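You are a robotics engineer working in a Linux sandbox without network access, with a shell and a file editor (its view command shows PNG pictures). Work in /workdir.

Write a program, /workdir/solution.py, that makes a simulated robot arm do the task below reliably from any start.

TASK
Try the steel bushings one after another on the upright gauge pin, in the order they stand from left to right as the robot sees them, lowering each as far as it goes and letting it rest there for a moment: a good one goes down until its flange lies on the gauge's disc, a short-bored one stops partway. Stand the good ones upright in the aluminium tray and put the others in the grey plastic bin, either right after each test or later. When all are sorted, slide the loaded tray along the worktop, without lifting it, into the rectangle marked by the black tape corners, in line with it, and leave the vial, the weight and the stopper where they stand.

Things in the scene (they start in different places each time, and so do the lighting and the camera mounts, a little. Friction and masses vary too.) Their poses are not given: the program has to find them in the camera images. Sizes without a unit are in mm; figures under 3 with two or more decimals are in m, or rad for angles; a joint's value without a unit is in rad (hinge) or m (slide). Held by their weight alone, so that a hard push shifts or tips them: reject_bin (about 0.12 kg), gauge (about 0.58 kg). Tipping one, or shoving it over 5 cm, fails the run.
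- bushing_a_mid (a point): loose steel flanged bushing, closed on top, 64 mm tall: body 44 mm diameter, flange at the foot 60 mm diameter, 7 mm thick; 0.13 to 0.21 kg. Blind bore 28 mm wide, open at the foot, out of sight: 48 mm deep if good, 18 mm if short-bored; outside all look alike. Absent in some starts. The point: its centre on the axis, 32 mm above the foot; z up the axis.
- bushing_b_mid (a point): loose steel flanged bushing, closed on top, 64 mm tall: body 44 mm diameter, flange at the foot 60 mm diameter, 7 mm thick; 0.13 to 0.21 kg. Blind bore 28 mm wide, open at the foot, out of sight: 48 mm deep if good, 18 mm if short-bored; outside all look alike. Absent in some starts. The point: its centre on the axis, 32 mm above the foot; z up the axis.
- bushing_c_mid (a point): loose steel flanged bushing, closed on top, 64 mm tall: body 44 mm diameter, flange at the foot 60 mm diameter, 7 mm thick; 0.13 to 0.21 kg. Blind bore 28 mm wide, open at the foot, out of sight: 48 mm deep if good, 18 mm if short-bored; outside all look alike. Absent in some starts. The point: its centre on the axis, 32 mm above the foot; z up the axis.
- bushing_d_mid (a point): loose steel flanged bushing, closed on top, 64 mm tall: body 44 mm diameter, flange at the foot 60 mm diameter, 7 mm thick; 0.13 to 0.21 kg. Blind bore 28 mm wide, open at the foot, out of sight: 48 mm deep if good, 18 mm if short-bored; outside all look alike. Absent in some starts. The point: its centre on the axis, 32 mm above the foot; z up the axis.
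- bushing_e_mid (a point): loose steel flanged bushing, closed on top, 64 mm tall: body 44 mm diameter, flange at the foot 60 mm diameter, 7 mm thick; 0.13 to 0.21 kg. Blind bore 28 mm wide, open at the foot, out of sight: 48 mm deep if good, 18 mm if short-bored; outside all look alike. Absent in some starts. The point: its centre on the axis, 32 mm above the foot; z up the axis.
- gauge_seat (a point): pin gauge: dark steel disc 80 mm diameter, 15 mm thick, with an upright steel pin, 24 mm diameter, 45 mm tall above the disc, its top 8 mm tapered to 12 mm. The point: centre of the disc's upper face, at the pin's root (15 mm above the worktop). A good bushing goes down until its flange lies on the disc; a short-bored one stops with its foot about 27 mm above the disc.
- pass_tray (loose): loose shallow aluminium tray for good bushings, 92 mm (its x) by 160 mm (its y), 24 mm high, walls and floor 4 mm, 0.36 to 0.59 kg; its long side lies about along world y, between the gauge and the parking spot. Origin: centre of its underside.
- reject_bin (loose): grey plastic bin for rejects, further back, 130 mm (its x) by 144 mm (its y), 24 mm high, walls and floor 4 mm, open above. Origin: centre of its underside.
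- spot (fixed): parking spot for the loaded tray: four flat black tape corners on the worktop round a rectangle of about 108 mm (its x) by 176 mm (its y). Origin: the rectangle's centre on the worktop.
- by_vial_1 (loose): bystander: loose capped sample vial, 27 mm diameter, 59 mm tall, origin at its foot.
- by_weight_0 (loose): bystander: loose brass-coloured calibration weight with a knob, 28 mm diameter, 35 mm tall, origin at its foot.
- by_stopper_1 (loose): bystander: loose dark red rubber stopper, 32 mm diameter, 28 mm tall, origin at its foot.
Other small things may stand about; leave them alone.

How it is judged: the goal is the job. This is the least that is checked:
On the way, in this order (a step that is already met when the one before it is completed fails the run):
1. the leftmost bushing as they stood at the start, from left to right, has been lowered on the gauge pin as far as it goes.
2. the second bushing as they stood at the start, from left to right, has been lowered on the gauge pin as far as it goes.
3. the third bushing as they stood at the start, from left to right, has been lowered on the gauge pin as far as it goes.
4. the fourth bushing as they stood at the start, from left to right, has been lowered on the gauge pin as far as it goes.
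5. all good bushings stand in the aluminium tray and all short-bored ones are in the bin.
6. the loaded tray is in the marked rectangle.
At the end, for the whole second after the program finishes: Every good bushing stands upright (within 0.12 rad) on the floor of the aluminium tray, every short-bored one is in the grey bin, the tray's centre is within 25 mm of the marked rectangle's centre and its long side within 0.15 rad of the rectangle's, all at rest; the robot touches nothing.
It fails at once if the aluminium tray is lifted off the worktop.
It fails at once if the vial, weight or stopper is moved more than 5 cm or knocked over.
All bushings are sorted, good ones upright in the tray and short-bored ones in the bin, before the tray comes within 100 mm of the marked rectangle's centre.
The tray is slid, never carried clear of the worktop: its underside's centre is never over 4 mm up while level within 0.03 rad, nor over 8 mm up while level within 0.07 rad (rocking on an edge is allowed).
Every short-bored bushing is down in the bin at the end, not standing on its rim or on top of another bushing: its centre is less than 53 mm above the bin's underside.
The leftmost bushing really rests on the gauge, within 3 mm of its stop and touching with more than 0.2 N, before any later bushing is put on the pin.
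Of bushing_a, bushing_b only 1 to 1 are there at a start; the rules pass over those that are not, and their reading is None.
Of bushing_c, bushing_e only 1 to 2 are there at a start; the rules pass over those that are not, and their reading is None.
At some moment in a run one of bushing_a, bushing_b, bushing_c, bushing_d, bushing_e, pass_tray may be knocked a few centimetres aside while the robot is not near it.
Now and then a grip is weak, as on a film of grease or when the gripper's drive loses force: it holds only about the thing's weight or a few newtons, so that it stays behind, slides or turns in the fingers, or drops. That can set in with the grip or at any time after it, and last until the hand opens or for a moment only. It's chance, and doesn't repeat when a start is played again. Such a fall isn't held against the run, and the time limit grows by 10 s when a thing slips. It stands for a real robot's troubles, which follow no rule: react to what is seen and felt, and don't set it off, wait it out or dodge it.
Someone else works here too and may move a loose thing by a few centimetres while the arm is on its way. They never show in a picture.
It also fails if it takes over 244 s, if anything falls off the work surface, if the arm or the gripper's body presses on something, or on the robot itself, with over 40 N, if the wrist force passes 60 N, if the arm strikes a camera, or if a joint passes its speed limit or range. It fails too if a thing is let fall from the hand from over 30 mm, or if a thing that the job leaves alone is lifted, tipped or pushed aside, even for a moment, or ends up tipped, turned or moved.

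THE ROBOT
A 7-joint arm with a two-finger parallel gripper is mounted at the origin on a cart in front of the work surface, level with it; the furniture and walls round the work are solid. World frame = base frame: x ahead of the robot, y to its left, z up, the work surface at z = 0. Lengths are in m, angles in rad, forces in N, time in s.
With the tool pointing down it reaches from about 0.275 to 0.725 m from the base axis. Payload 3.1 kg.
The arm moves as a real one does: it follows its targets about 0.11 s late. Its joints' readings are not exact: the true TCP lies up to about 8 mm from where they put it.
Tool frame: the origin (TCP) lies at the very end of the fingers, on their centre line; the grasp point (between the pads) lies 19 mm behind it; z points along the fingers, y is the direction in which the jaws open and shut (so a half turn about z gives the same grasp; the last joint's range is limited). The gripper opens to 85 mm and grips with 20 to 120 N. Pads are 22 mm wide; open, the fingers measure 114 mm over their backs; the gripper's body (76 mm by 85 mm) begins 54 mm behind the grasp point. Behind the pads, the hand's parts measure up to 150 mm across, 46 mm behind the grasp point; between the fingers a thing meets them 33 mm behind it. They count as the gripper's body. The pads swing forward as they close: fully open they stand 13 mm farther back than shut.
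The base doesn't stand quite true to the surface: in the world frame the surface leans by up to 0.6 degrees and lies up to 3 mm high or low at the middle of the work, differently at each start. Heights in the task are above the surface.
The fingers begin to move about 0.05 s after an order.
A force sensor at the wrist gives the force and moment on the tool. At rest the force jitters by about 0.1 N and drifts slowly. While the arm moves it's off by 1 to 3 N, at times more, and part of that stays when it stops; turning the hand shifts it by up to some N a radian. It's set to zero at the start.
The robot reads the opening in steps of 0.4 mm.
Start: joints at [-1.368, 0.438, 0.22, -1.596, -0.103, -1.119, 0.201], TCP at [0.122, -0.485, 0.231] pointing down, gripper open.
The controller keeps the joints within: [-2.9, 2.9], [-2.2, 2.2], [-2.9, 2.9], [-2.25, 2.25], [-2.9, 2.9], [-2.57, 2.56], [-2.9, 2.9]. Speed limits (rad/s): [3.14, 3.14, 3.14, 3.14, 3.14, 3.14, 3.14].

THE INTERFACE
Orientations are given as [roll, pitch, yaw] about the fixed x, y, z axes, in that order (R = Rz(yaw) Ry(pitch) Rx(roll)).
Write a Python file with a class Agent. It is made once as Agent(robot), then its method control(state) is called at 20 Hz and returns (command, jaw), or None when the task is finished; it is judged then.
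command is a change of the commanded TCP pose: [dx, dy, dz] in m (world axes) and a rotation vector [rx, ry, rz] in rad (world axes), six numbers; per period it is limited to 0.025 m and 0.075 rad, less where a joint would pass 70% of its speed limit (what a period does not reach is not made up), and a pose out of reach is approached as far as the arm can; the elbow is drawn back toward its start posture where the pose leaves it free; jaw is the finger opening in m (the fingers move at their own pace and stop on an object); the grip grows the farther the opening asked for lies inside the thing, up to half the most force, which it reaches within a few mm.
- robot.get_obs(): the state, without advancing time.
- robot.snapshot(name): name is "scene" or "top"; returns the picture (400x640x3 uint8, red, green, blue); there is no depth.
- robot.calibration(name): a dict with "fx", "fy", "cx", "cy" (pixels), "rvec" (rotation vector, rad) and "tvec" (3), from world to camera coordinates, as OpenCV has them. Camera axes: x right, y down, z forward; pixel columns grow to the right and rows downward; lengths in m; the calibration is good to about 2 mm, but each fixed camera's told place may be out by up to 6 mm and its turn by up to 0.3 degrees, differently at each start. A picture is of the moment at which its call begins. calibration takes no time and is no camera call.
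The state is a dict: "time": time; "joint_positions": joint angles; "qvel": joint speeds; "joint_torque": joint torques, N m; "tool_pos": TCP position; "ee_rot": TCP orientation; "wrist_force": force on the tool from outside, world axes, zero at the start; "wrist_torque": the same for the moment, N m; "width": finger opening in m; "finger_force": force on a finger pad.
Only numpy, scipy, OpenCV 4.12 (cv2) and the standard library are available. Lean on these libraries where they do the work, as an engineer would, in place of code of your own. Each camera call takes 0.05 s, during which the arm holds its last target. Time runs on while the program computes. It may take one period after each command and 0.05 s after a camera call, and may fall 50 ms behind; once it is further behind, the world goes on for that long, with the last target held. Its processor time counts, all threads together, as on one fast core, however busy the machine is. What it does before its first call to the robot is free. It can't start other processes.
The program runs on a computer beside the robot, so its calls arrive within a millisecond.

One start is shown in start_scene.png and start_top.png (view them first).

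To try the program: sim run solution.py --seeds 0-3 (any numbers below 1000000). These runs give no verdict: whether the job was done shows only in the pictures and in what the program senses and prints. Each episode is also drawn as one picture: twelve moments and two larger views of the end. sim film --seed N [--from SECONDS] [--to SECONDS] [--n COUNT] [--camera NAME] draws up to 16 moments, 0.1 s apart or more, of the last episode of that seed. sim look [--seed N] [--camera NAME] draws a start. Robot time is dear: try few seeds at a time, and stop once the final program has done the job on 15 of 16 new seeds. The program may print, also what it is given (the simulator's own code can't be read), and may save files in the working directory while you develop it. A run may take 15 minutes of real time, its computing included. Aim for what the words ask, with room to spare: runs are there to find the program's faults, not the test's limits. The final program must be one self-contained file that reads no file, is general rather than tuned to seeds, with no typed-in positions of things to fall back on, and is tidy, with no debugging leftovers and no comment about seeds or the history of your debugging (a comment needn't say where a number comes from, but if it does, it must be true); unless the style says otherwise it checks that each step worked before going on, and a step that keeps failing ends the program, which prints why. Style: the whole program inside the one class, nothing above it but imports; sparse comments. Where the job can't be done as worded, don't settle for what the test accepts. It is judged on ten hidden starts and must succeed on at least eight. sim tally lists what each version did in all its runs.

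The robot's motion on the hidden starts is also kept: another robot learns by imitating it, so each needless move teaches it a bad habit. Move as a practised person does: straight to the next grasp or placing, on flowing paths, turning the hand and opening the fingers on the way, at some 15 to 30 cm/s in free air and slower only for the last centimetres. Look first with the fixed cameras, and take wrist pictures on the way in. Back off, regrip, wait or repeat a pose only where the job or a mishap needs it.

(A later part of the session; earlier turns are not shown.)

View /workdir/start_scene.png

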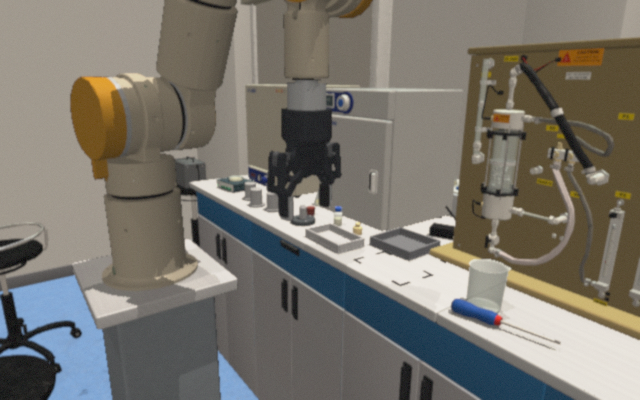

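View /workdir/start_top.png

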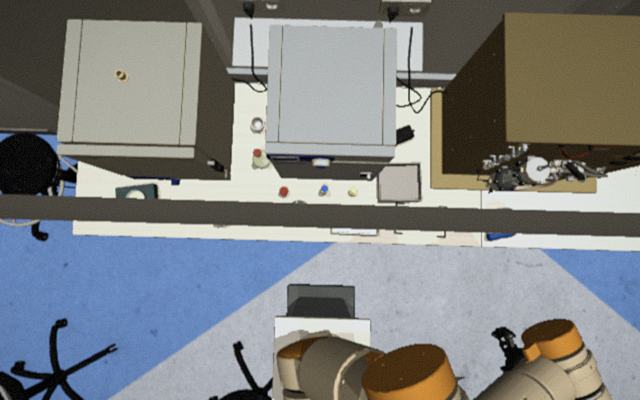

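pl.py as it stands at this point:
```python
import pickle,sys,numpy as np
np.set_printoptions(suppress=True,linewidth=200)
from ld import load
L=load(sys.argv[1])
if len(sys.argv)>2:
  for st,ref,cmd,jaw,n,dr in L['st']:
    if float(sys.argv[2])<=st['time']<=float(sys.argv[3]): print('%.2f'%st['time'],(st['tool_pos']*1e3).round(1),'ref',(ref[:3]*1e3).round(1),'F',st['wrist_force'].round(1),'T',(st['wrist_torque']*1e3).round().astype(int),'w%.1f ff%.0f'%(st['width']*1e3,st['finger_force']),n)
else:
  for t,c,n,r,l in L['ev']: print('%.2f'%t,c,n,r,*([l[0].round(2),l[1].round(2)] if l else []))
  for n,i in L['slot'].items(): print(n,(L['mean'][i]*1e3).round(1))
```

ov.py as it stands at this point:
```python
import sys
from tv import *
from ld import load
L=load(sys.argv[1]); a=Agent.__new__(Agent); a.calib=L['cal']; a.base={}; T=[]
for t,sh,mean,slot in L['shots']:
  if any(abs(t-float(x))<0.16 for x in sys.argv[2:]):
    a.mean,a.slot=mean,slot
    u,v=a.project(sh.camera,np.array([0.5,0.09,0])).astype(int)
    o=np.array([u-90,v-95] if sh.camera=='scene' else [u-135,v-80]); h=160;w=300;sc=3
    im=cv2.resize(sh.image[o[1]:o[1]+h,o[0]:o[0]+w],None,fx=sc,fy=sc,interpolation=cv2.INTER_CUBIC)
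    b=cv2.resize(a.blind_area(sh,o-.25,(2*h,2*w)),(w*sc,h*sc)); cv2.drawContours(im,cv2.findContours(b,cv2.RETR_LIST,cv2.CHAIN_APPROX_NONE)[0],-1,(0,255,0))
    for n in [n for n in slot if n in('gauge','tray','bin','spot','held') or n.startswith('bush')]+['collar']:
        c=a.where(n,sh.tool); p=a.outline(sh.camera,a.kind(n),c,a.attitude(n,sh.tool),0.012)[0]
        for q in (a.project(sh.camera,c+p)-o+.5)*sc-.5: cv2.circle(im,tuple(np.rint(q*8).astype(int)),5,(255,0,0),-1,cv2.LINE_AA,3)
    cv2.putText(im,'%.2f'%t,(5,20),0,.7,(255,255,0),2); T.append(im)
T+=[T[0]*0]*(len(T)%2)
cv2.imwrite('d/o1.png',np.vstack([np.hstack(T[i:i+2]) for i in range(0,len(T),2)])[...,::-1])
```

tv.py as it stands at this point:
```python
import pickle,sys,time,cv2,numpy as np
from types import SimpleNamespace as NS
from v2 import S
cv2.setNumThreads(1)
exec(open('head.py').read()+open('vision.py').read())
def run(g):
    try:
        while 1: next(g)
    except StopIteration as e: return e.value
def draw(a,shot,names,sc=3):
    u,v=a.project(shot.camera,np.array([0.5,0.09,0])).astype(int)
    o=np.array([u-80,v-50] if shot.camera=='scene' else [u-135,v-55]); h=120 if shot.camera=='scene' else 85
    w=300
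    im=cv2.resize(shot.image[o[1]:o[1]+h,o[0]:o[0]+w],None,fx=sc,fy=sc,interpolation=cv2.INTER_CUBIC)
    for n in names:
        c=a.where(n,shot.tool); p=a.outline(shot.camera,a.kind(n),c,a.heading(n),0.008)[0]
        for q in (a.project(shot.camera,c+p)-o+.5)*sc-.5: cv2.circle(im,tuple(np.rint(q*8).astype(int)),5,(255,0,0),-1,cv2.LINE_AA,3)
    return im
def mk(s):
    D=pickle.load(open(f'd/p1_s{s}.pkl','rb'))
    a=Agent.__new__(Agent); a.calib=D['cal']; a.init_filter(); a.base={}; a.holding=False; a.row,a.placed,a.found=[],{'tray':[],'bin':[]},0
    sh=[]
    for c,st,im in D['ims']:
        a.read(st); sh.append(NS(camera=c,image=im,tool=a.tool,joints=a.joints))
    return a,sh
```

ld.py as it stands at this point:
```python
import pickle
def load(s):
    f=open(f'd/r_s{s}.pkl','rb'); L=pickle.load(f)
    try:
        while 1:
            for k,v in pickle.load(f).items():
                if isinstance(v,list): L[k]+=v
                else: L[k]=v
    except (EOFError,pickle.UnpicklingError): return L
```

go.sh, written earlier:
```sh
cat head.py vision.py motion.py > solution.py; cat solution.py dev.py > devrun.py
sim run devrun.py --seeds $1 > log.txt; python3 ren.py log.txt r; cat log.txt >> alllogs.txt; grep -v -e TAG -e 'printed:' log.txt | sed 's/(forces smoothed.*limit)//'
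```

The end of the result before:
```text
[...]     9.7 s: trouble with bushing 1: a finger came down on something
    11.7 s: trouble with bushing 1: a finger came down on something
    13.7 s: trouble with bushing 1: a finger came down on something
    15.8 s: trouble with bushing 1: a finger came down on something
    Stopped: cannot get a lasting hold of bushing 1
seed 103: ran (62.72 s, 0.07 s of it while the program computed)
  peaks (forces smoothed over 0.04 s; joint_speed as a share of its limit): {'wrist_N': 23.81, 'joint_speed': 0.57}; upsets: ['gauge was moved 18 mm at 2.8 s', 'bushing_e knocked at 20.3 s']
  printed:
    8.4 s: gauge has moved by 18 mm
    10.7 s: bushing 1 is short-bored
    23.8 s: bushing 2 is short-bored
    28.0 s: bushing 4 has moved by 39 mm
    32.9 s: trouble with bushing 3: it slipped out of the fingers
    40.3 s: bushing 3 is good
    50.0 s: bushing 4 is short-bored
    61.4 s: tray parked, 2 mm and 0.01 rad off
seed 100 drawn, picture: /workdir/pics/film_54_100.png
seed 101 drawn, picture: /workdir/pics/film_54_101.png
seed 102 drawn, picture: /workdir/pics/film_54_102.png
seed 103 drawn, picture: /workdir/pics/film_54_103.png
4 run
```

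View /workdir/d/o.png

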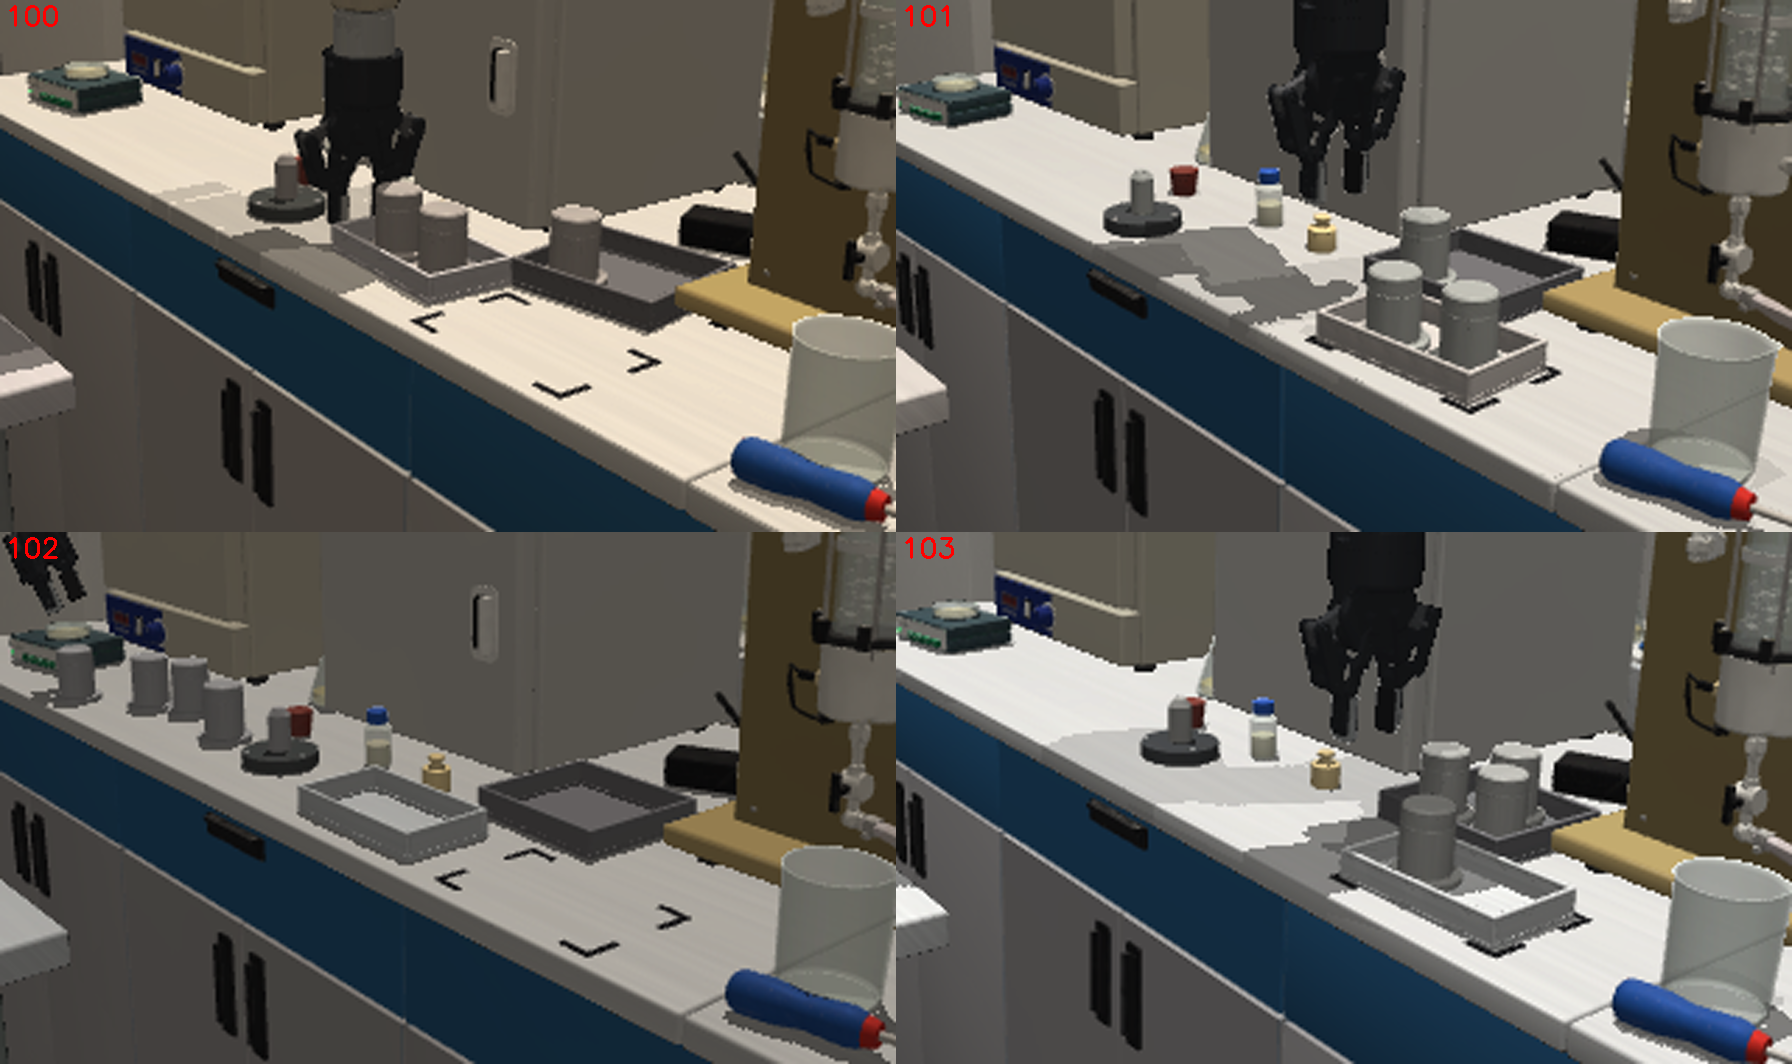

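```bash
cd /workdir; bash go.sh 100,102; python3 pl.py 100 | sed -n '1,48p;/^scene \[/,$p'; python3 pl.py 102 | sed -n '1,32p;/^scene \[/,$p'; python3 pl.py 102 4.6 5.9; python3 ov.py 102 4.2 6.4 6.6
```

View /workdir/d/o1.png

```text
seed 100: ran (43.75 s)
  peaks : {'wrist_N': 56.49, 'joint_speed': 0.58}; upsets: ['pass_tray knocked at 7.1 s']
    11.4 s: tray has moved by 27 mm
    11.5 s: bushing 1 is good
    23.1 s: bushing 2 is good
    33.3 s: bushing 3 is short-bored
    Stopped: the tray is blocked
seed 102: ran (18.4 s)
  peaks : {'wrist_N': 40.09, 'joint_speed': 0.25}; upsets: ['bushing_a was moved 26 mm at 3.8 s', 'bushing_d knocked at 9.4 s']
    4.2 s: bushing 1 has moved by 26 mm
    5.5 s: trouble with bushing 1: a finger came down on something
    7.7 s: trouble with bushing 1: a finger came down on something
    9.8 s: trouble with bushing 1: a finger came down on something
    11.8 s: trouble with bushing 1: a finger came down on something
    13.9 s: trouble with bushing 1: a finger came down on something
    16.1 s: trouble with bushing 1: a finger came down on something
    Stopped: cannot get a lasting hold of bushing 1
seed 100 drawn, picture: /workdir/pics/film_56_100.png
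seed 102 drawn, picture: /workdir/pics/film_56_102.png
2 run
1.80 scene bin True [-0.46 -0.19  0.02] [14.98  5.8   0.1 ]
2.00 scene tray True [-0.69 -0.11  0.02] [14.22  5.41  0.1 ]
2.05 scene gauge True [-0.05 -0.33  0.  ] [12.69  4.2   0.89]
2.15 scene spot True [ 0.33 -0.2  -0.  ] [16.36  6.9   0.1 ]
2.15 top gauge True [3.35 4.12 0.  ] [3.95 2.99 0.89]
2.20 top spot True [1.52 0.04 0.  ] [1.6  1.36 0.02]
2.20 top tray True [-2.51 -0.94 -0.  ] [1.14 0.96 0.02]
2.20 top bin True [ 0.18 -1.04 -0.  ] [1.12 1.15 0.02]
2.20 scene collar True [1.13 0.   0.  ] [2.78 2.62 0.89]
2.50 scene bushing 3 True [0.12 0.4  0.  ] [2.57 0.88 0.89]
2.50 top bushing 3 True [-0.69 -1.35  0.  ] [1.24 0.87 0.89]
2.50 scene bushing 2 True [-0.06  0.16  0.  ] [2.45 0.79 0.89]
2.50 top bushing 2 True [-0.76 -0.6   0.  ] [1.27 0.84 0.89]
2.50 scene bushing 1 True [-0.01  0.15  0.  ] [2.25 0.69 0.89]
2.50 top bushing 1 True [-0.55  0.07  0.  ] [1.42 0.86 0.89]
4.05 scene bushing 1 True [0.09 0.15 0.  ] [2.23 0.66 0.89]
4.65 scene collar True [-0.49  0.56  0.  ] [1.38 1.29 0.89]
4.70 scene bushing 1 True [0.1  0.31 0.  ] [2.21 0.65 0.89]
4.70 top bushing 1 True [-1.03 -0.14  0.  ] [1.35 0.88 0.89]
6.75 scene collar True [0.18 0.81 0.  ] [0.42 0.46 0.89]
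6.75 scene held True [-0.2  -0.19  0.  ] [0.59 0.5  0.89]
8.35 scene collar True [-0.3  -0.15  0.  ] [0.69 0.44 0.89]
8.35 scene held True [-0.76 -0.17  0.  ] [0.61 0.53 0.89]
8.40 scene gauge True [ 0.14 -0.07  0.  ] [2.61 0.86 0.89]
11.25 scene collar True [ 0.41 -0.07  0.  ] [0.38 0.36 0.89]
11.25 scene held True [0.83 0.04 0.  ] [0.45 0.47 0.89]
11.40 scene tray True [ 0.33  0.05 -0.  ] [2.91 1.14 0.06]
11.40 top tray True [-0.47 -0.25  0.  ] [0.99 0.85 0.02]
12.00 scene collar True [0.66 0.54 0.  ] [0.34 0.33 0.89]
12.00 scene held True [0.37 0.13 0.  ] [0.39 0.39 0.89]
12.80 scene collar True [-0.28 -0.48  0.  ] [0.38 0.33 0.89]
12.80 scene held True [-0.18  0.84  0.  ] [0.46 0.39 0.89]
12.85 scene tray True [ 0.11  0.3  -0.01] [2.9  1.13 0.06]
15.00 scene bushing 3 True [-0.06  0.03  0.  ] [2.46 0.75 0.89]
15.00 top bushing 3 True [-0.19 -0.08  0.  ] [1.   0.7  0.89]
15.00 scene bushing 2 True [-0.32 -0.    0.  ] [2.37 0.71 0.89]
15.00 top bushing 2 True [-0.06 -0.65  0.  ] [1.09 0.71 0.89]
16.25 scene bushing 2 True [-0.22  0.08  0.  ] [2.37 0.71 0.89]
16.85 scene collar True [-0.05 -0.    0.  ] [0.33 0.32 0.89]
16.90 scene bushing 2 True [-0.14  0.38  0.  ] [2.36 0.7  0.89]
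16.90 top bushing 2 False
18.95 scene collar True [0.25 0.42 0.  ] [0.32 0.32 0.89]
18.95 scene held True [-0.03 -0.04  0.  ] [0.5  0.37 0.89]
19.85 scene collar True [-0.24 -0.28  0.  ] [0.31 0.31 0.89]
19.85 scene held True [ 0.66 -0.32  0.  ] [0.44 0.38 0.89]
19.85 scene gauge True [0.07 0.53 0.  ] [2.6  0.85 0.89]
22.75 scene collar True [ 0.05 -0.21  0.  ] [0.31 0.31 0.89]
22.75 scene held True [-0.35 -0.47  0.  ] [0.4  0.4  0.89]
scene [-0.4  1.7 -3.1  1.3 -1.7  0.3]
top [-1.2  1.6 -0.1  2.1  1.6 -2.1]
worktop [ 1.3 -0.6 -1.2]
arm [ 1.1  1.3 -0.4 -3.9 -0.7  0.5 -0.6 -0.9 -1.1]
held [  0.1   7.8 -28.2]
before [ 511.6 -114.8  -68.4]
bin [ 617.1 -269.4   21.8]
tray [ 511.6 -114.8  -68.5]
gauge [489.   72.7]
spot [ 472.9 -314.8   -0.1]
bushing 1 [514.7 -83. ]
bushing 2 [ 510.8 -151.7]
bushing 3 [ 591.  -237.6]
1.80 scene bin True [ 0.25 -0.09 -0.05] [14.78  5.39  0.1 ]
1.95 scene tray True [ 0.75  0.32 -0.  ] [14.45  5.34  0.1 ]
2.00 scene gauge True [0.3  0.04 0.  ] [12.64  4.01  0.89]
2.10 scene spot True [0.63 0.5  0.03] [16.94  6.93  0.1 ]
2.10 top gauge False
2.15 top spot True [-3.1  -3.76  0.01] [3.08 2.84 0.02]
2.15 top tray True [-0.26  0.35 -0.  ] [1.63 1.24 0.02]
2.15 top bin True [-1.79 -0.49 -0.  ] [1.25 1.2  0.02]
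2.20 scene collar True [ 0.28 -1.57  0.  ] [2.76 2.64 0.89]
2.45 scene bushing 4 True [-0.03 -0.16  0.  ] [2.55 1.02 0.89]
2.45 top bushing 4 False
2.45 scene bushing 3 True [0.04 0.3  0.  ] [2.41 0.82 0.89]
2.45 top bushing 3 False
2.50 scene bushing 2 True [-0.16 -0.14  0.  ] [2.31 0.73 0.89]
2.50 top bushing 2 False
2.50 scene bushing 1 True [0.07 0.07 0.  ] [2.23 0.68 0.89]
2.50 top bushing 1 False
4.20 scene bushing 1 True [0.23 0.11 0.  ] [2.22 0.65 0.89]
4.80 scene collar True [-2.03 -1.21  0.  ] [1.42 1.33 0.89]
4.85 scene bushing 1 True [-0.    0.07  0.  ] [2.2  0.64 0.89]
4.85 top bushing 1 False
6.60 scene bushing 1 True [-0.24 -0.14  0.  ] [1.45 0.49 0.89]
6.60 top bushing 1 False
6.95 scene collar True [-0.17  0.16  0.  ] [0.43 0.45 0.89]
7.00 scene bushing 1 True [ 0.   -0.05  0.  ] [2.19 0.62 0.89]
7.00 top bushing 1 False
8.75 scene bushing 1 True [ 0.38 -0.03  0.  ] [1.44 0.47 0.89]
8.75 top bushing 1 False
9.10 scene collar True [-0.12 -0.06  0.  ] [0.38 0.39 0.89]
9.15 scene bushing 1 True [0.08 0.01 0.  ] [2.18 0.61 0.89]
9.15 top bushing 1 False
10.85 scene bushing 1 True [ 0.3  -0.07  0.  ] [1.42 0.46 0.89]
scene [-0.8 -0.2  0.8 -0.5  1.9 -1.4]
top [ 0.8 -0.9 -1.  -1.3 -1.3  0.3]
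worktop [-1.5 -2.1  1.5]
arm [-0.4  3.7  2.9 -2.7  4.6  2.  -1.2  1.9  1.1]
held [0. 0. 0.]
before [456.4 474.4   0. ]
bin [ 619.6 -237.1  -45.4]
tray [ 476.1 -136.4   -1.6]
gauge [505.2  84.5]
spot [ 476.8 -347.9  -44.1]
bushing 1 [457.3 474.1]
bushing 2 [509.5 370.7]
bushing 3 [499.5 289.9]
bushing 4 [504.  193.8]
4.60 [465.4 434.2 113.7] ref [458.7 466.5 105. ] F [-1.3  0.3 -1.1] T [245 231   4] w82.0 ff0 sort/pick/hover/snap_both/snap/snap
4.65 [462.5 445.6 110.9] ref [457.  473.6  99.7] F [-1.3  0.9 -1. ] T [275 254   1] w82.0 ff0 sort/pick/hover/snap_both/snap/snap
4.75 [456.8 465.4 104.5] ref [456.7 474.7  93.9] F [-0.2  1.5 -1.3] T [407 308  42] w82.0 ff0 sort/pick/track/search
4.85 [454.8 472.5  99.3] ref [456.8 474.6  90.9] F [0.2 0.6 0.4] T [261 250  12] w82.0 ff0 sort/pick/lower
4.90 [454.7 473.1  96.8] ref [457.3 474.3  88.2] F [-0.2  1.2  0.3] T [323 261  22] w82.0 ff0 sort/pick/lower
4.95 [455.  471.9  94.8] ref [458.2 473.7  85.4] F [-0.5 -0.2  0.1] T [229 271 -11] w82.0 ff0 sort/pick/lower
5.00 [456.4 470.8  92.1] ref [459.4 473.   82.3] F [-0.4 -0.3 -0.1] T [238 276  -6] w82.0 ff0 sort/pick/lower
5.05 [458.4 470.3  89.3] ref [460.6 472.3  78.5] F [-0.3  0.3 -0.2] T [245 242  -9] w82.0 ff0 sort/pick/lower
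5.10 [460.4 470.1  86.6] ref [461.6 471.7  74.1] F [-0.4  0.3  0.3] T [232 237  -3] w82.0 ff0 sort/pick/lower
5.15 [462.  470.1  83.4] ref [462.2 471.3  69.2] F [-0.1  0.5  1. ] T [233 241  14] w82.0 ff0 sort/pick/lower
5.20 [463.3 470.   79.6] ref [462.3 471.2  64.3] F [ 0.1 -0.1  0.5] T [236 232   4] w82.0 ff0 sort/pick/lower
5.25 [464.2 469.8  75.1] ref [462.4 471.2  60. ] F [ 0.8 -0.4 -0. ] T [232 213   9] w82.0 ff0 sort/pick/lower
5.30 [464.3 469.4  69.9] ref [462.4 471.2  56.3] F [ 0.2  0.4 -0.8] T [230 234  10] w82.0 ff0 sort/pick/lower
5.35 [463.9 469.3  64.5] ref [462.4 471.2  53.2] F [ 0.3  0.1 -0.1] T [241 235  -2] w82.0 ff0 sort/pick/lower
5.40 [463.2 469.4  59.6] ref [462.4 471.2  50.3] F [ 0.5  0.8 -0.4] T [251 257 -10] w82.0 ff0 sort/pick/lower
5.45 [462.9 469.4  56. ] ref [462.4 471.2  59. ] F [-1.8  2.3 17.3] T [-786  148  -55] w82.0 ff8 sort/pick/lower
5.50 [463.6 469.7  55.8] ref [462.4 471.2  59. ] F [-5.6 -0.4 24.7] T [-1864   767  -448] w82.0 ff12 sort/pick/lower
5.55 [463.7 469.6  55.8] ref [462.4 471.2  59. ] F [-3.4 -0.8 26.4] T [-2067   292  -262] w82.0 ff12 sort/recover/wait
5.60 [463.6 469.8  56.1] ref [462.4 471.2  59. ] F [-1.2 -3.1 14.9] T [-1433   118  -125] w82.0 ff6 sort/recover/wait
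5.65 [463.5 469.7  56.1] ref [462.4 471.2  59. ] F [ 0.2 -1.2 14.4] T [-1092   -98    13] w82.0 ff6 sort/recover/wait
5.70 [463.3 469.7  56.4] ref [462.4 471.2  59. ] F [ 1.2 -1.   9.1] T [-658 -161   70] w82.0 ff3 sort/recover/wait
5.75 [463.  469.6  56.5] ref [462.4 471.2  59.2] F [ 1.4 -0.3  6.9] T [-351 -169  113] w82.0 ff2 sort/recover/arrive
5.80 [462.7 469.6  56.6] ref [462.4 471.2  60.4] F [ 1.1 -0.1  1.8] T [85 90 26] w82.0 ff0 sort/recover/arrive
5.85 [461.8 469.7  56.3] ref [462.4 471.2  63.3] F [-0.2 -0.1 -0. ] T [236 237  -8] w82.0 ff0 sort/recover/arrive
5.90 [461.1 470.   56.5] ref [462.4 471.2  68.3] F [-0.1 -0.3  0.1] T [233 260 -10] w82.0 ff0 sort/recover/arrive
```

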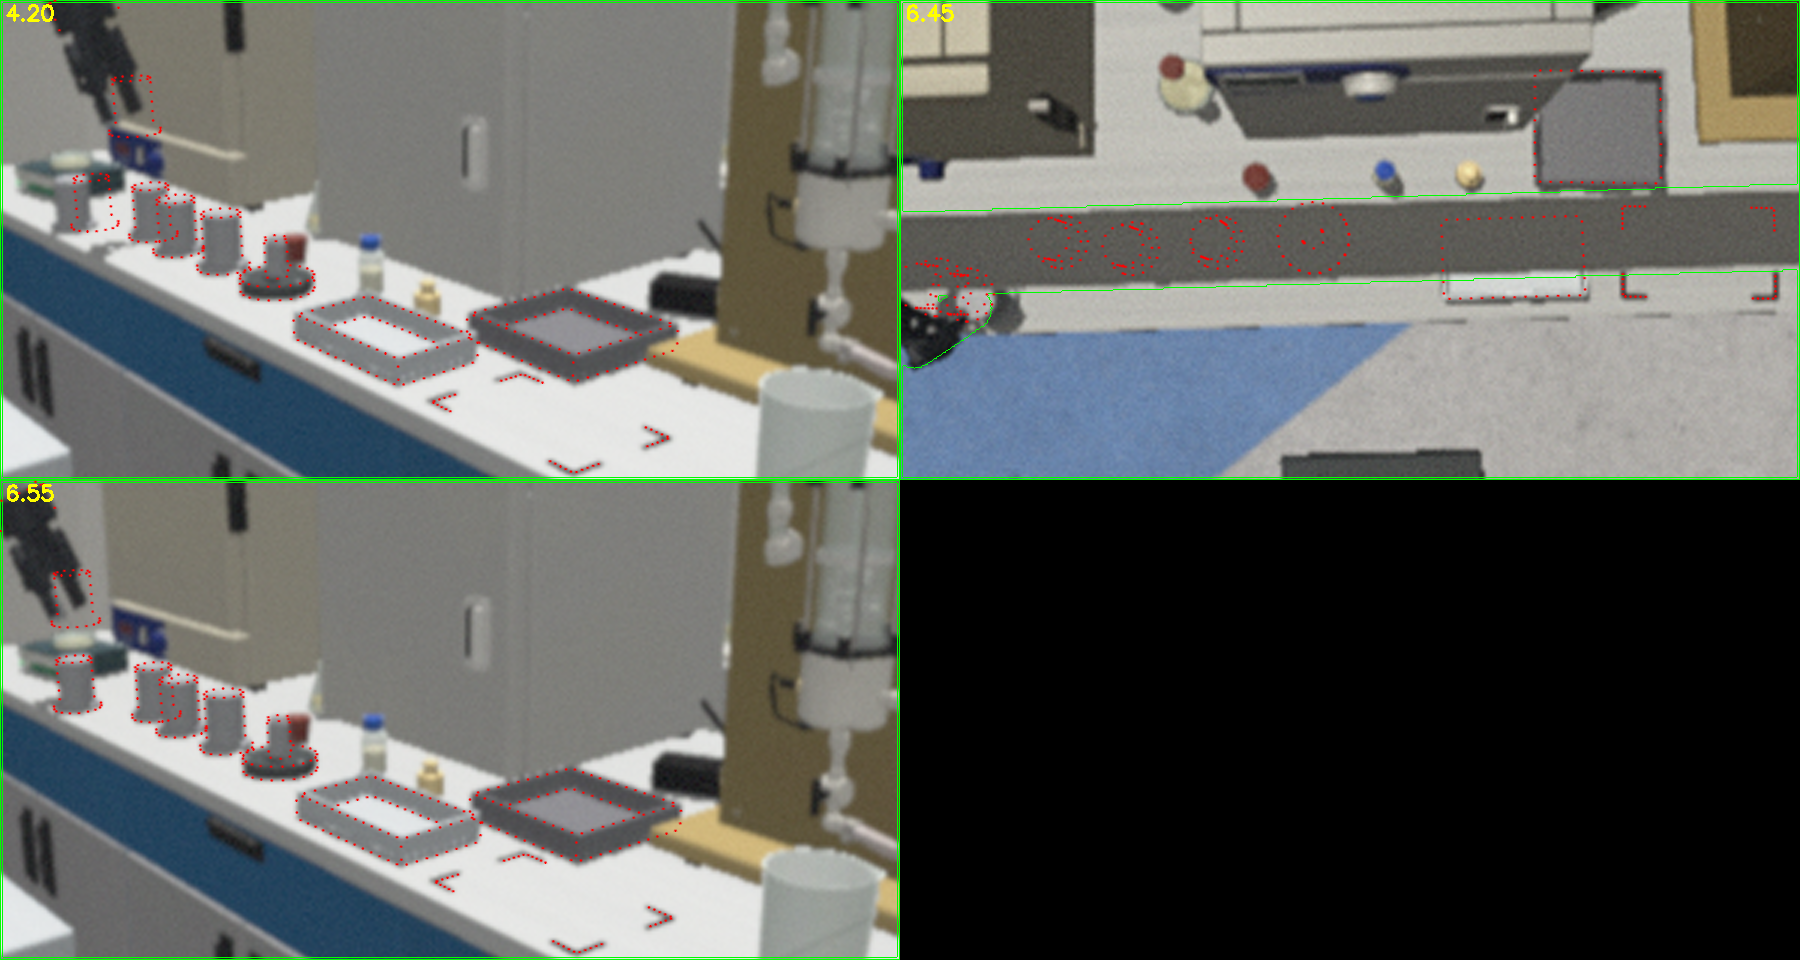

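```bash
cd /workdir; cat > z.py <<'E'
import sys
from tv import *
from ld import load
L=load(102); a=Agent.__new__(Agent); a.calib=L['cal']; a.base={}; T=[]
print(a.calib['scene']['fx'],a.calib['top']['fx'])
for t,sh,mean,slot in L['shots']:
  if 4.4<t<7 :
    a.mean,a.slot=L['mean'],L['slot']; c=a.where('bushing 1'); print(t,sh.camera,a.eye(sh.camera))
    o=a.project(sh.camera,c+[0,0,.05]).astype(int)-[25,35]; sc=9
    im=cv2.resize(sh.image[o[1]:o[1]+60,o[0]:o[0]+50],None,fx=sc,fy=sc,interpolation=cv2.INTER_CUBIC)
    for q in (a.project(sh.camera,c+a.outline(sh.camera,'bushing',c,np.eye(3),0.007)[0])-o+.5)*sc: cv2.circle(im,q.astype(int),2,(255,0,0),-1)
    T.append(im)
cv2.imwrite('d/o1.png',np.hstack(T[:4])[...,::-1])
E
python3 z.py; python3 pl.py 100 38.5 44
```

View /workdir/d/o1.png

```text
431.2836760480749 406.0393753510889
4.7 top [0.41176602 0.03238264 1.37817975]
4.8 scene [-0.22400131 -1.03554524  0.42335195]
6.45 top [0.41176602 0.03238264 1.37817975]
6.55 scene [-0.22400131 -1.03554524  0.42335195]
6.85 top [0.41176602 0.03238264 1.37817975]
6.95 scene [-0.22400131 -1.03554524  0.42335195]
38.50 [ 575.5 -231.5  109.2] ref [ 559.1 -224.4  106.7] F [-1.1  0.3  1.1] T [-64 304   9] w40.1 ff0 park/hover/approach
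38.55 [ 570.3 -229.3  108.9] ref [ 554.1 -223.   106.7] F [-0.5  0.2  0.1] T [-43 313  16] w40.1 ff0 park/hover/approach
38.60 [ 565.3 -227.4  108.8] ref [ 549.  -221.5  106.7] F [-1.2  0.8 -0.4] T [-39 308   6] w40.1 ff0 park/hover/approach
38.65 [ 560.5 -225.7  108.9] ref [ 544.  -220.1  106.7] F [-0.4  1.3  0.4] T [-26 289   1] w40.1 ff0 park/hover/approach
38.70 [ 555.6 -224.   108.9] ref [ 538.9 -218.6  106.7] F [-0.2  0.4  0.3] T [-24 290   6] w40.1 ff0 park/hover/approach
38.75 [ 550.7 -222.4  108.9] ref [ 533.9 -217.1  106.7] F [0.7 1.  0.5] T [-12 286   2] w40.1 ff0 park/hover/approach
38.80 [ 545.7 -220.8  108.8] ref [ 528.8 -215.7  106.7] F [0.5 0.8 0.3] T [-12 281  -1] w40.1 ff0 park/hover/approach
38.85 [ 540.8 -219.2  108.8] ref [ 523.8 -214.2  106.7] F [ 0.8 -1.6  0.1] T [ 11 277   1] w40.1 ff0 park/hover/approach
38.90 [ 535.8 -217.7  108.8] ref [ 519.  -212.5  106.7] F [ 1.1 -0.  -0.6] T [ 21 273  11] w40.1 ff0 park/hover/approach
38.95 [ 530.8 -216.1  108.8] ref [ 514.7 -210.1  106.7] F [ 0.7 -0.8  0.3] T [ 29 261  12] w40.1 ff0 park/hover/approach
39.00 [ 525.9 -214.5  108.8] ref [ 511.4 -206.7  106.7] F [-0.4 -0.1  0.6] T [ 31 272  -1] w40.1 ff0 park/hover/approach
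39.05 [ 521.1 -212.8  108.8] ref [ 509.2 -202.1  106.7] F [-0.3 -0.7 -0.1] T [ 28 268  -5] w40.1 ff0 park/hover/approach
39.10 [ 516.8 -210.7  109.4] ref [ 508.1 -196.2  106.7] F [-0.8  0.4 -0.5] T [ 40 323  -8] w40.1 ff0 park/hover/approach
39.15 [ 514.8 -208.2  111.4] ref [ 507.8 -189.4  106.7] F [-0.4 -0.5  0.7] T [  2 256 -17] w40.1 ff0 park/hover/approach
39.20 [ 512.9 -203.9  112.4] ref [ 507.9 -182.2  106.7] F [-0.2 -0.2  0.5] T [ -4 178 -10] w40.1 ff0 park/hover/approach
39.25 [ 509.9 -197.5  111.6] ref [ 508.1 -174.8  106.7] F [-1.2 -0.7 -1.5] T [ 44 315 -11] w40.1 ff0 park/hover/approach
39.30 [ 509.  -190.4  111.2] ref [ 508.4 -167.4  106.7] F [-0.4 -0.7 -1.6] T [ 58 266 -14] w40.1 ff0 park/hover/approach
39.35 [ 509.7 -182.7  111.2] ref [ 508.6 -160.   106.7] F [0.4 0.1 0.5] T [ 78 199  -6] w40.1 ff0 park/hover/approach
39.40 [ 510.5 -174.6  111. ] ref [ 508.8 -152.6  106.7] F [-0.8 -0.  -0.2] T [ 95 184  -5] w40.1 ff0 park/hover/approach
39.45 [ 511.  -166.7  110.8] ref [ 509.1 -145.2  106.7] F [-0.1 -0.5  0.8] T [109 165   0] w40.1 ff0 park/hover/approach
39.50 [ 511.3 -158.9  110.6] ref [ 509.3 -137.9  106.7] F [-1.8  1.1  1.1] T [109 157   2] w40.1 ff0 park/hover/approach
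39.55 [ 511.5 -151.3  110.4] ref [ 509.5 -130.5  106.7] F [0.5 0.3 0.2] T [108 149   1] w40.1 ff0 park/hover/approach
39.60 [ 511.7 -143.8  110.3] ref [ 509.7 -123.2  106.7] F [0.5 0.4 0.6] T [106 141  -8] w40.1 ff0 park/hover/approach
39.65 [ 511.9 -136.3  110.2] ref [ 510.  -115.8  106.7] F [ 0.2 -0.3 -0. ] T [106 129   3] w40.1 ff0 park/hover/approach
39.70 [ 512.2 -128.9  110.1] ref [ 510.2 -108.4  106.7] F [0.7 0.  0.5] T [107 113  -6] w40.1 ff0 park/hover/approach
39.75 [ 512.3 -121.5  110. ] ref [ 510.4 -101.   106.7] F [ 0.2 -1.2 -0.8] T [108  85  -9] w40.1 ff0 park/hover/approach
39.80 [ 512.6 -114.2  109.9] ref [510.7 -93.6 106.7] F [-0.6  0.1 -0.1] T [101  90  -1] w40.1 ff0 park/hover/approach
39.85 [ 512.8 -106.8  109.8] ref [510.9 -86.2 106.7] F [-0.8 -0.3  0.9] T [108  78  -4] w40.1 ff0 park/hover/approach
39.90 [512.9 -99.4 109.8] ref [511.1 -78.8 106.7] F [-0.4 -0.8 -0.4] T [101  62   1] w40.1 ff0 park/hover/approach
39.95 [513.1 -92.  109.7] ref [511.4 -71.4 106.7] F [ 0.4 -0.4 -1.4] T [84 58 -5] w40.1 ff0 park/hover/approach
40.00 [513.3 -84.6 109.6] ref [511.6 -64.1 106.7] F [-0.3 -0.6 -0.7] T [83 48  8] w40.1 ff0 park/hover/approach
40.05 [513.5 -77.3 109.6] ref [511.8 -56.7 106.7] F [-0.6 -0.8 -0.1] T [74 33  1] w40.1 ff0 park/hover/approach
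40.10 [513.7 -69.9 109.6] ref [512.1 -49.3 106.7] F [-0.4 -1.5 -0.8] T [69 26  0] w40.1 ff0 park/hover/approach
40.15 [513.9 -62.6 109.5] ref [512.3 -41.9 106.7] F [-0.1  0.5 -0.7] T [68 26  5] w40.1 ff0 park/hover/approach
40.20 [514.1 -55.3 109.5] ref [512.5 -34.8 106.6] F [0.2 0.9 0.1] T [67 13 -1] w40.1 ff0 park/hover/wait
40.25 [514.3 -48.2 109.6] ref [512.7 -28.5 106.2] F [0.3 0.5 0.1] T [42 13 -3] w40.1 ff0 park/hover/wait
40.30 [514.5 -41.2 109.6] ref [512.9 -23.4 105.4] F [ 2.2 -0.1 -0.6] T [53 15 -5] w40.1 ff0 park/hover/snap_both/snap/snap
40.35 [514.7 -34.6 109.7] ref [513.  -18.  101.7] F [ 0.6 -0.2 -0.7] T [44 10  3] w40.1 ff0 park/hover/snap_both/snap/snap
40.45 [515.2 -23.1 108.8] ref [513.1 -17.   96.2] F [-0.4  1.  -0.6] T [116  28   1] w40.1 ff0 park/track/views_round/edges
40.55 [514.2 -18.8 106.1] ref [513.1 -17.   93.2] F [-0.4  0.  -0.2] T [15 34  4] w40.1 ff0 park/track/search
40.60 [515.  -17.5 104.1] ref [513.1 -17.   90.1] F [-1.1 -0.6  1.4] T [-62  69   3] w40.1 ff0 park/lower
40.65 [516.9 -15.  100.7] ref [513.2 -17.1  86.7] F [ 1.5 -0.1  1.9] T [   6 -103   -3] w40.1 ff0 park/lower
40.70 [515.8 -12.8  95.3] ref [513.3 -17.1  82.8] F [0.4 0.9 0.2] T [95 -2  5] w40.1 ff0 park/lower
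40.75 [514.1 -13.   90.3] ref [513.6 -17.1  78.1] F [-0.7 -0.5 -0. ] T [33 25  0] w40.1 ff0 park/lower
40.80 [513.  -14.4  85.8] ref [513.8 -17.1  72.5] F [-0.7  0.1  0.1] T [ -6  31 -10] w40.1 ff0 park/lower
40.85 [512.7 -15.8  81.4] ref [514.  -17.2  66.1] F [0.2 0.8 0.2] T [ 7 28 -4] w40.1 ff0 park/lower
40.90 [513.  -17.   76.6] ref [514.1 -17.2  59.4] F [-0.3 -0.1  0.1] T [-14   4  -8] w40.1 ff0 park/lower
40.95 [513.4 -17.8  71.1] ref [514.1 -17.2  52.5] F [0.4 0.1 0.1] T [-6  6 -1] w40.1 ff0 park/lower
41.00 [513.5 -18.2  64.6] ref [514.1 -17.2  46.1] F [-0.4 -0.2  0.4] T [-1  0  4] w40.1 ff0 park/lower
41.05 [513.3 -18.4  57.7] ref [514.1 -17.2  40.4] F [ 0.6 -1.   0.6] T [ 1 -3 -3] w40.1 ff0 park/lower
41.10 [512.9 -18.4  50.6] ref [514.1 -17.2  35.6] F [-0.3 -1.4 -0.1] T [5 9 1] w40.1 ff0 park/lower
41.15 [512.4 -18.6  44. ] ref [514.1 -17.2  31.8] F [-0.6 -0.1  0.3] T [9 2 3] w40.1 ff0 park/lower
41.20 [512.  -18.6  38.2] ref [514.1 -17.2  28.5] F [-0.5 -0.3 -0.2] T [12  6 -1] w40.1 ff0 park/lower
41.25 [512.  -18.6  33.6] ref [514.1 -17.2  25.7] F [ 0.4  0.2 -0.4] T [3 8 1] w40.1 ff0 park/lower
41.30 [512.2 -18.6  30.1] ref [514.1 -17.2  22.9] F [ 0.1  0.4 -0.2] T [ 1 12  4] w40.1 ff0 park/lower
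41.35 [512.7 -18.6  27.5] ref [514.1 -17.2  20.3] F [-0.2 -0.1 -0. ] T [ 6  7 -7] w40.1 ff0 park/lower
41.40 [513.3 -18.5  25.3] ref [514.1 -17.2  17.8] F [ 0.2 -0.1  0.1] T [ 3 10  5] w40.1 ff0 park/lower
41.45 [513.8 -18.4  23.1] ref [514.1 -17.2  15.7] F [-0.2 -0.5  0.4] T [ 6  2 -6] w40.1 ff0 park/lower
41.50 [514.1 -18.2  20.8] ref [514.1 -17.2  14.1] F [-0.2 -0.7  0.2] T [ 5 -3 13] w40.1 ff0 park/lower
41.55 [514.  -18.   18.4] ref [514.1 -17.2  13.2] F [ 0.  -0.2  0.5] T [12  2  8] w40.1 ff0 park/lower
41.60 [513.7 -17.9  16.3] ref [514.1 -17.2  12.8] F [-0.5 -0.3  0. ] T [12  0  3] w40.1 ff0 park/lower
41.65 [513.5 -17.7  14.6] ref [514.1 -17.2  12.6] F [-0.5 -0.2 -0.1] T [16  5 -1] w40.1 ff0 park
41.70 [513.4 -17.7  13.6] ref [514.1 -17.5  12.6] F [-0.3  0.1 -0.2] T [ 4 15 -1] w40.1 ff0 park
41.75 [513.4 -17.7  13. ] ref [514.  -18.   12.6] F [-0.2  0.   0.3] T [ 9 -5 -9] w40.1 ff0 park
41.80 [513.3 -17.7  12.4] ref [513.9 -19.   12.6] F [ 0.2 -0.4  0. ] T [12 -6  1] w40.1 ff0 park
41.85 [512.8 -17.9  11.6] ref [513.8 -20.5  12.6] F [ 0.2 -0.  -0.2] T [20 10 -4] w40.1 ff0 park
41.90 [512.5 -18.4  11. ] ref [513.7 -22.3  12.6] F [0.3 0.2 0.2] T [ 21 -11   5] w40.1 ff0 park
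41.95 [512.  -19.2  10.4] ref [513.4 -24.4  12.6] F [-0.2  0.4 -0.5] T [39 15 -5] w40.1 ff0 park
42.00 [511.9 -20.6  10.6] ref [513.  -26.9  12.6] F [-0.8  0.6  0.1] T [30 29 -4] w40.1 ff0 park
42.05 [512.5 -22.5  11.4] ref [512.3 -29.9  12.6] F [-0.8  0.3 -0.3] T [19  0 -1] w40.1 ff0 park
42.10 [512.9 -24.8  12.3] ref [511.4 -33.2  12.6] F [-0.1 -0.1  0.2] T [26 -8 -5] w40.1 ff0 park
42.15 [513.1 -26.8  12.8] ref [510.4 -36.8  12.6] F [ 0.3  2.9 -1.8] T [466 -25 -12] w40.1 ff1 park
42.20 [512.6 -29.4  13.2] ref [509.3 -40.6  12.6] F [-0.2  3.5 -1.8] T [513  25  22] w40.1 ff1 park
42.25 [511.9 -32.8  13.4] ref [508.1 -44.4  12.6] F [ 0.4  2.2 -1.5] T [430 -11  27] w40.1 ff1 park
42.30 [510.9 -36.7  13.6] ref [506.9 -48.2  12.6] F [ 0.6  1.8 -1.6] T [391  -4  12] w40.1 ff1 park
42.35 [509.4 -39.9  13.6] ref [505.7 -52.   12.6] F [-3.2 14.   5.5] T [2966  453  125] w40.1 ff7 park
42.40 [508.4 -40.5  13.6] ref [504.6 -55.8  12.6] F [-3.1 20.8 10.2] T [4177  600    1] w40.1 ff10 park
42.45 [507.7 -41.   13.5] ref [504.6 -55.8  12.6] F [-4.5 33.1 18.7] T [6704  991  -22] w40.1 ff16
```

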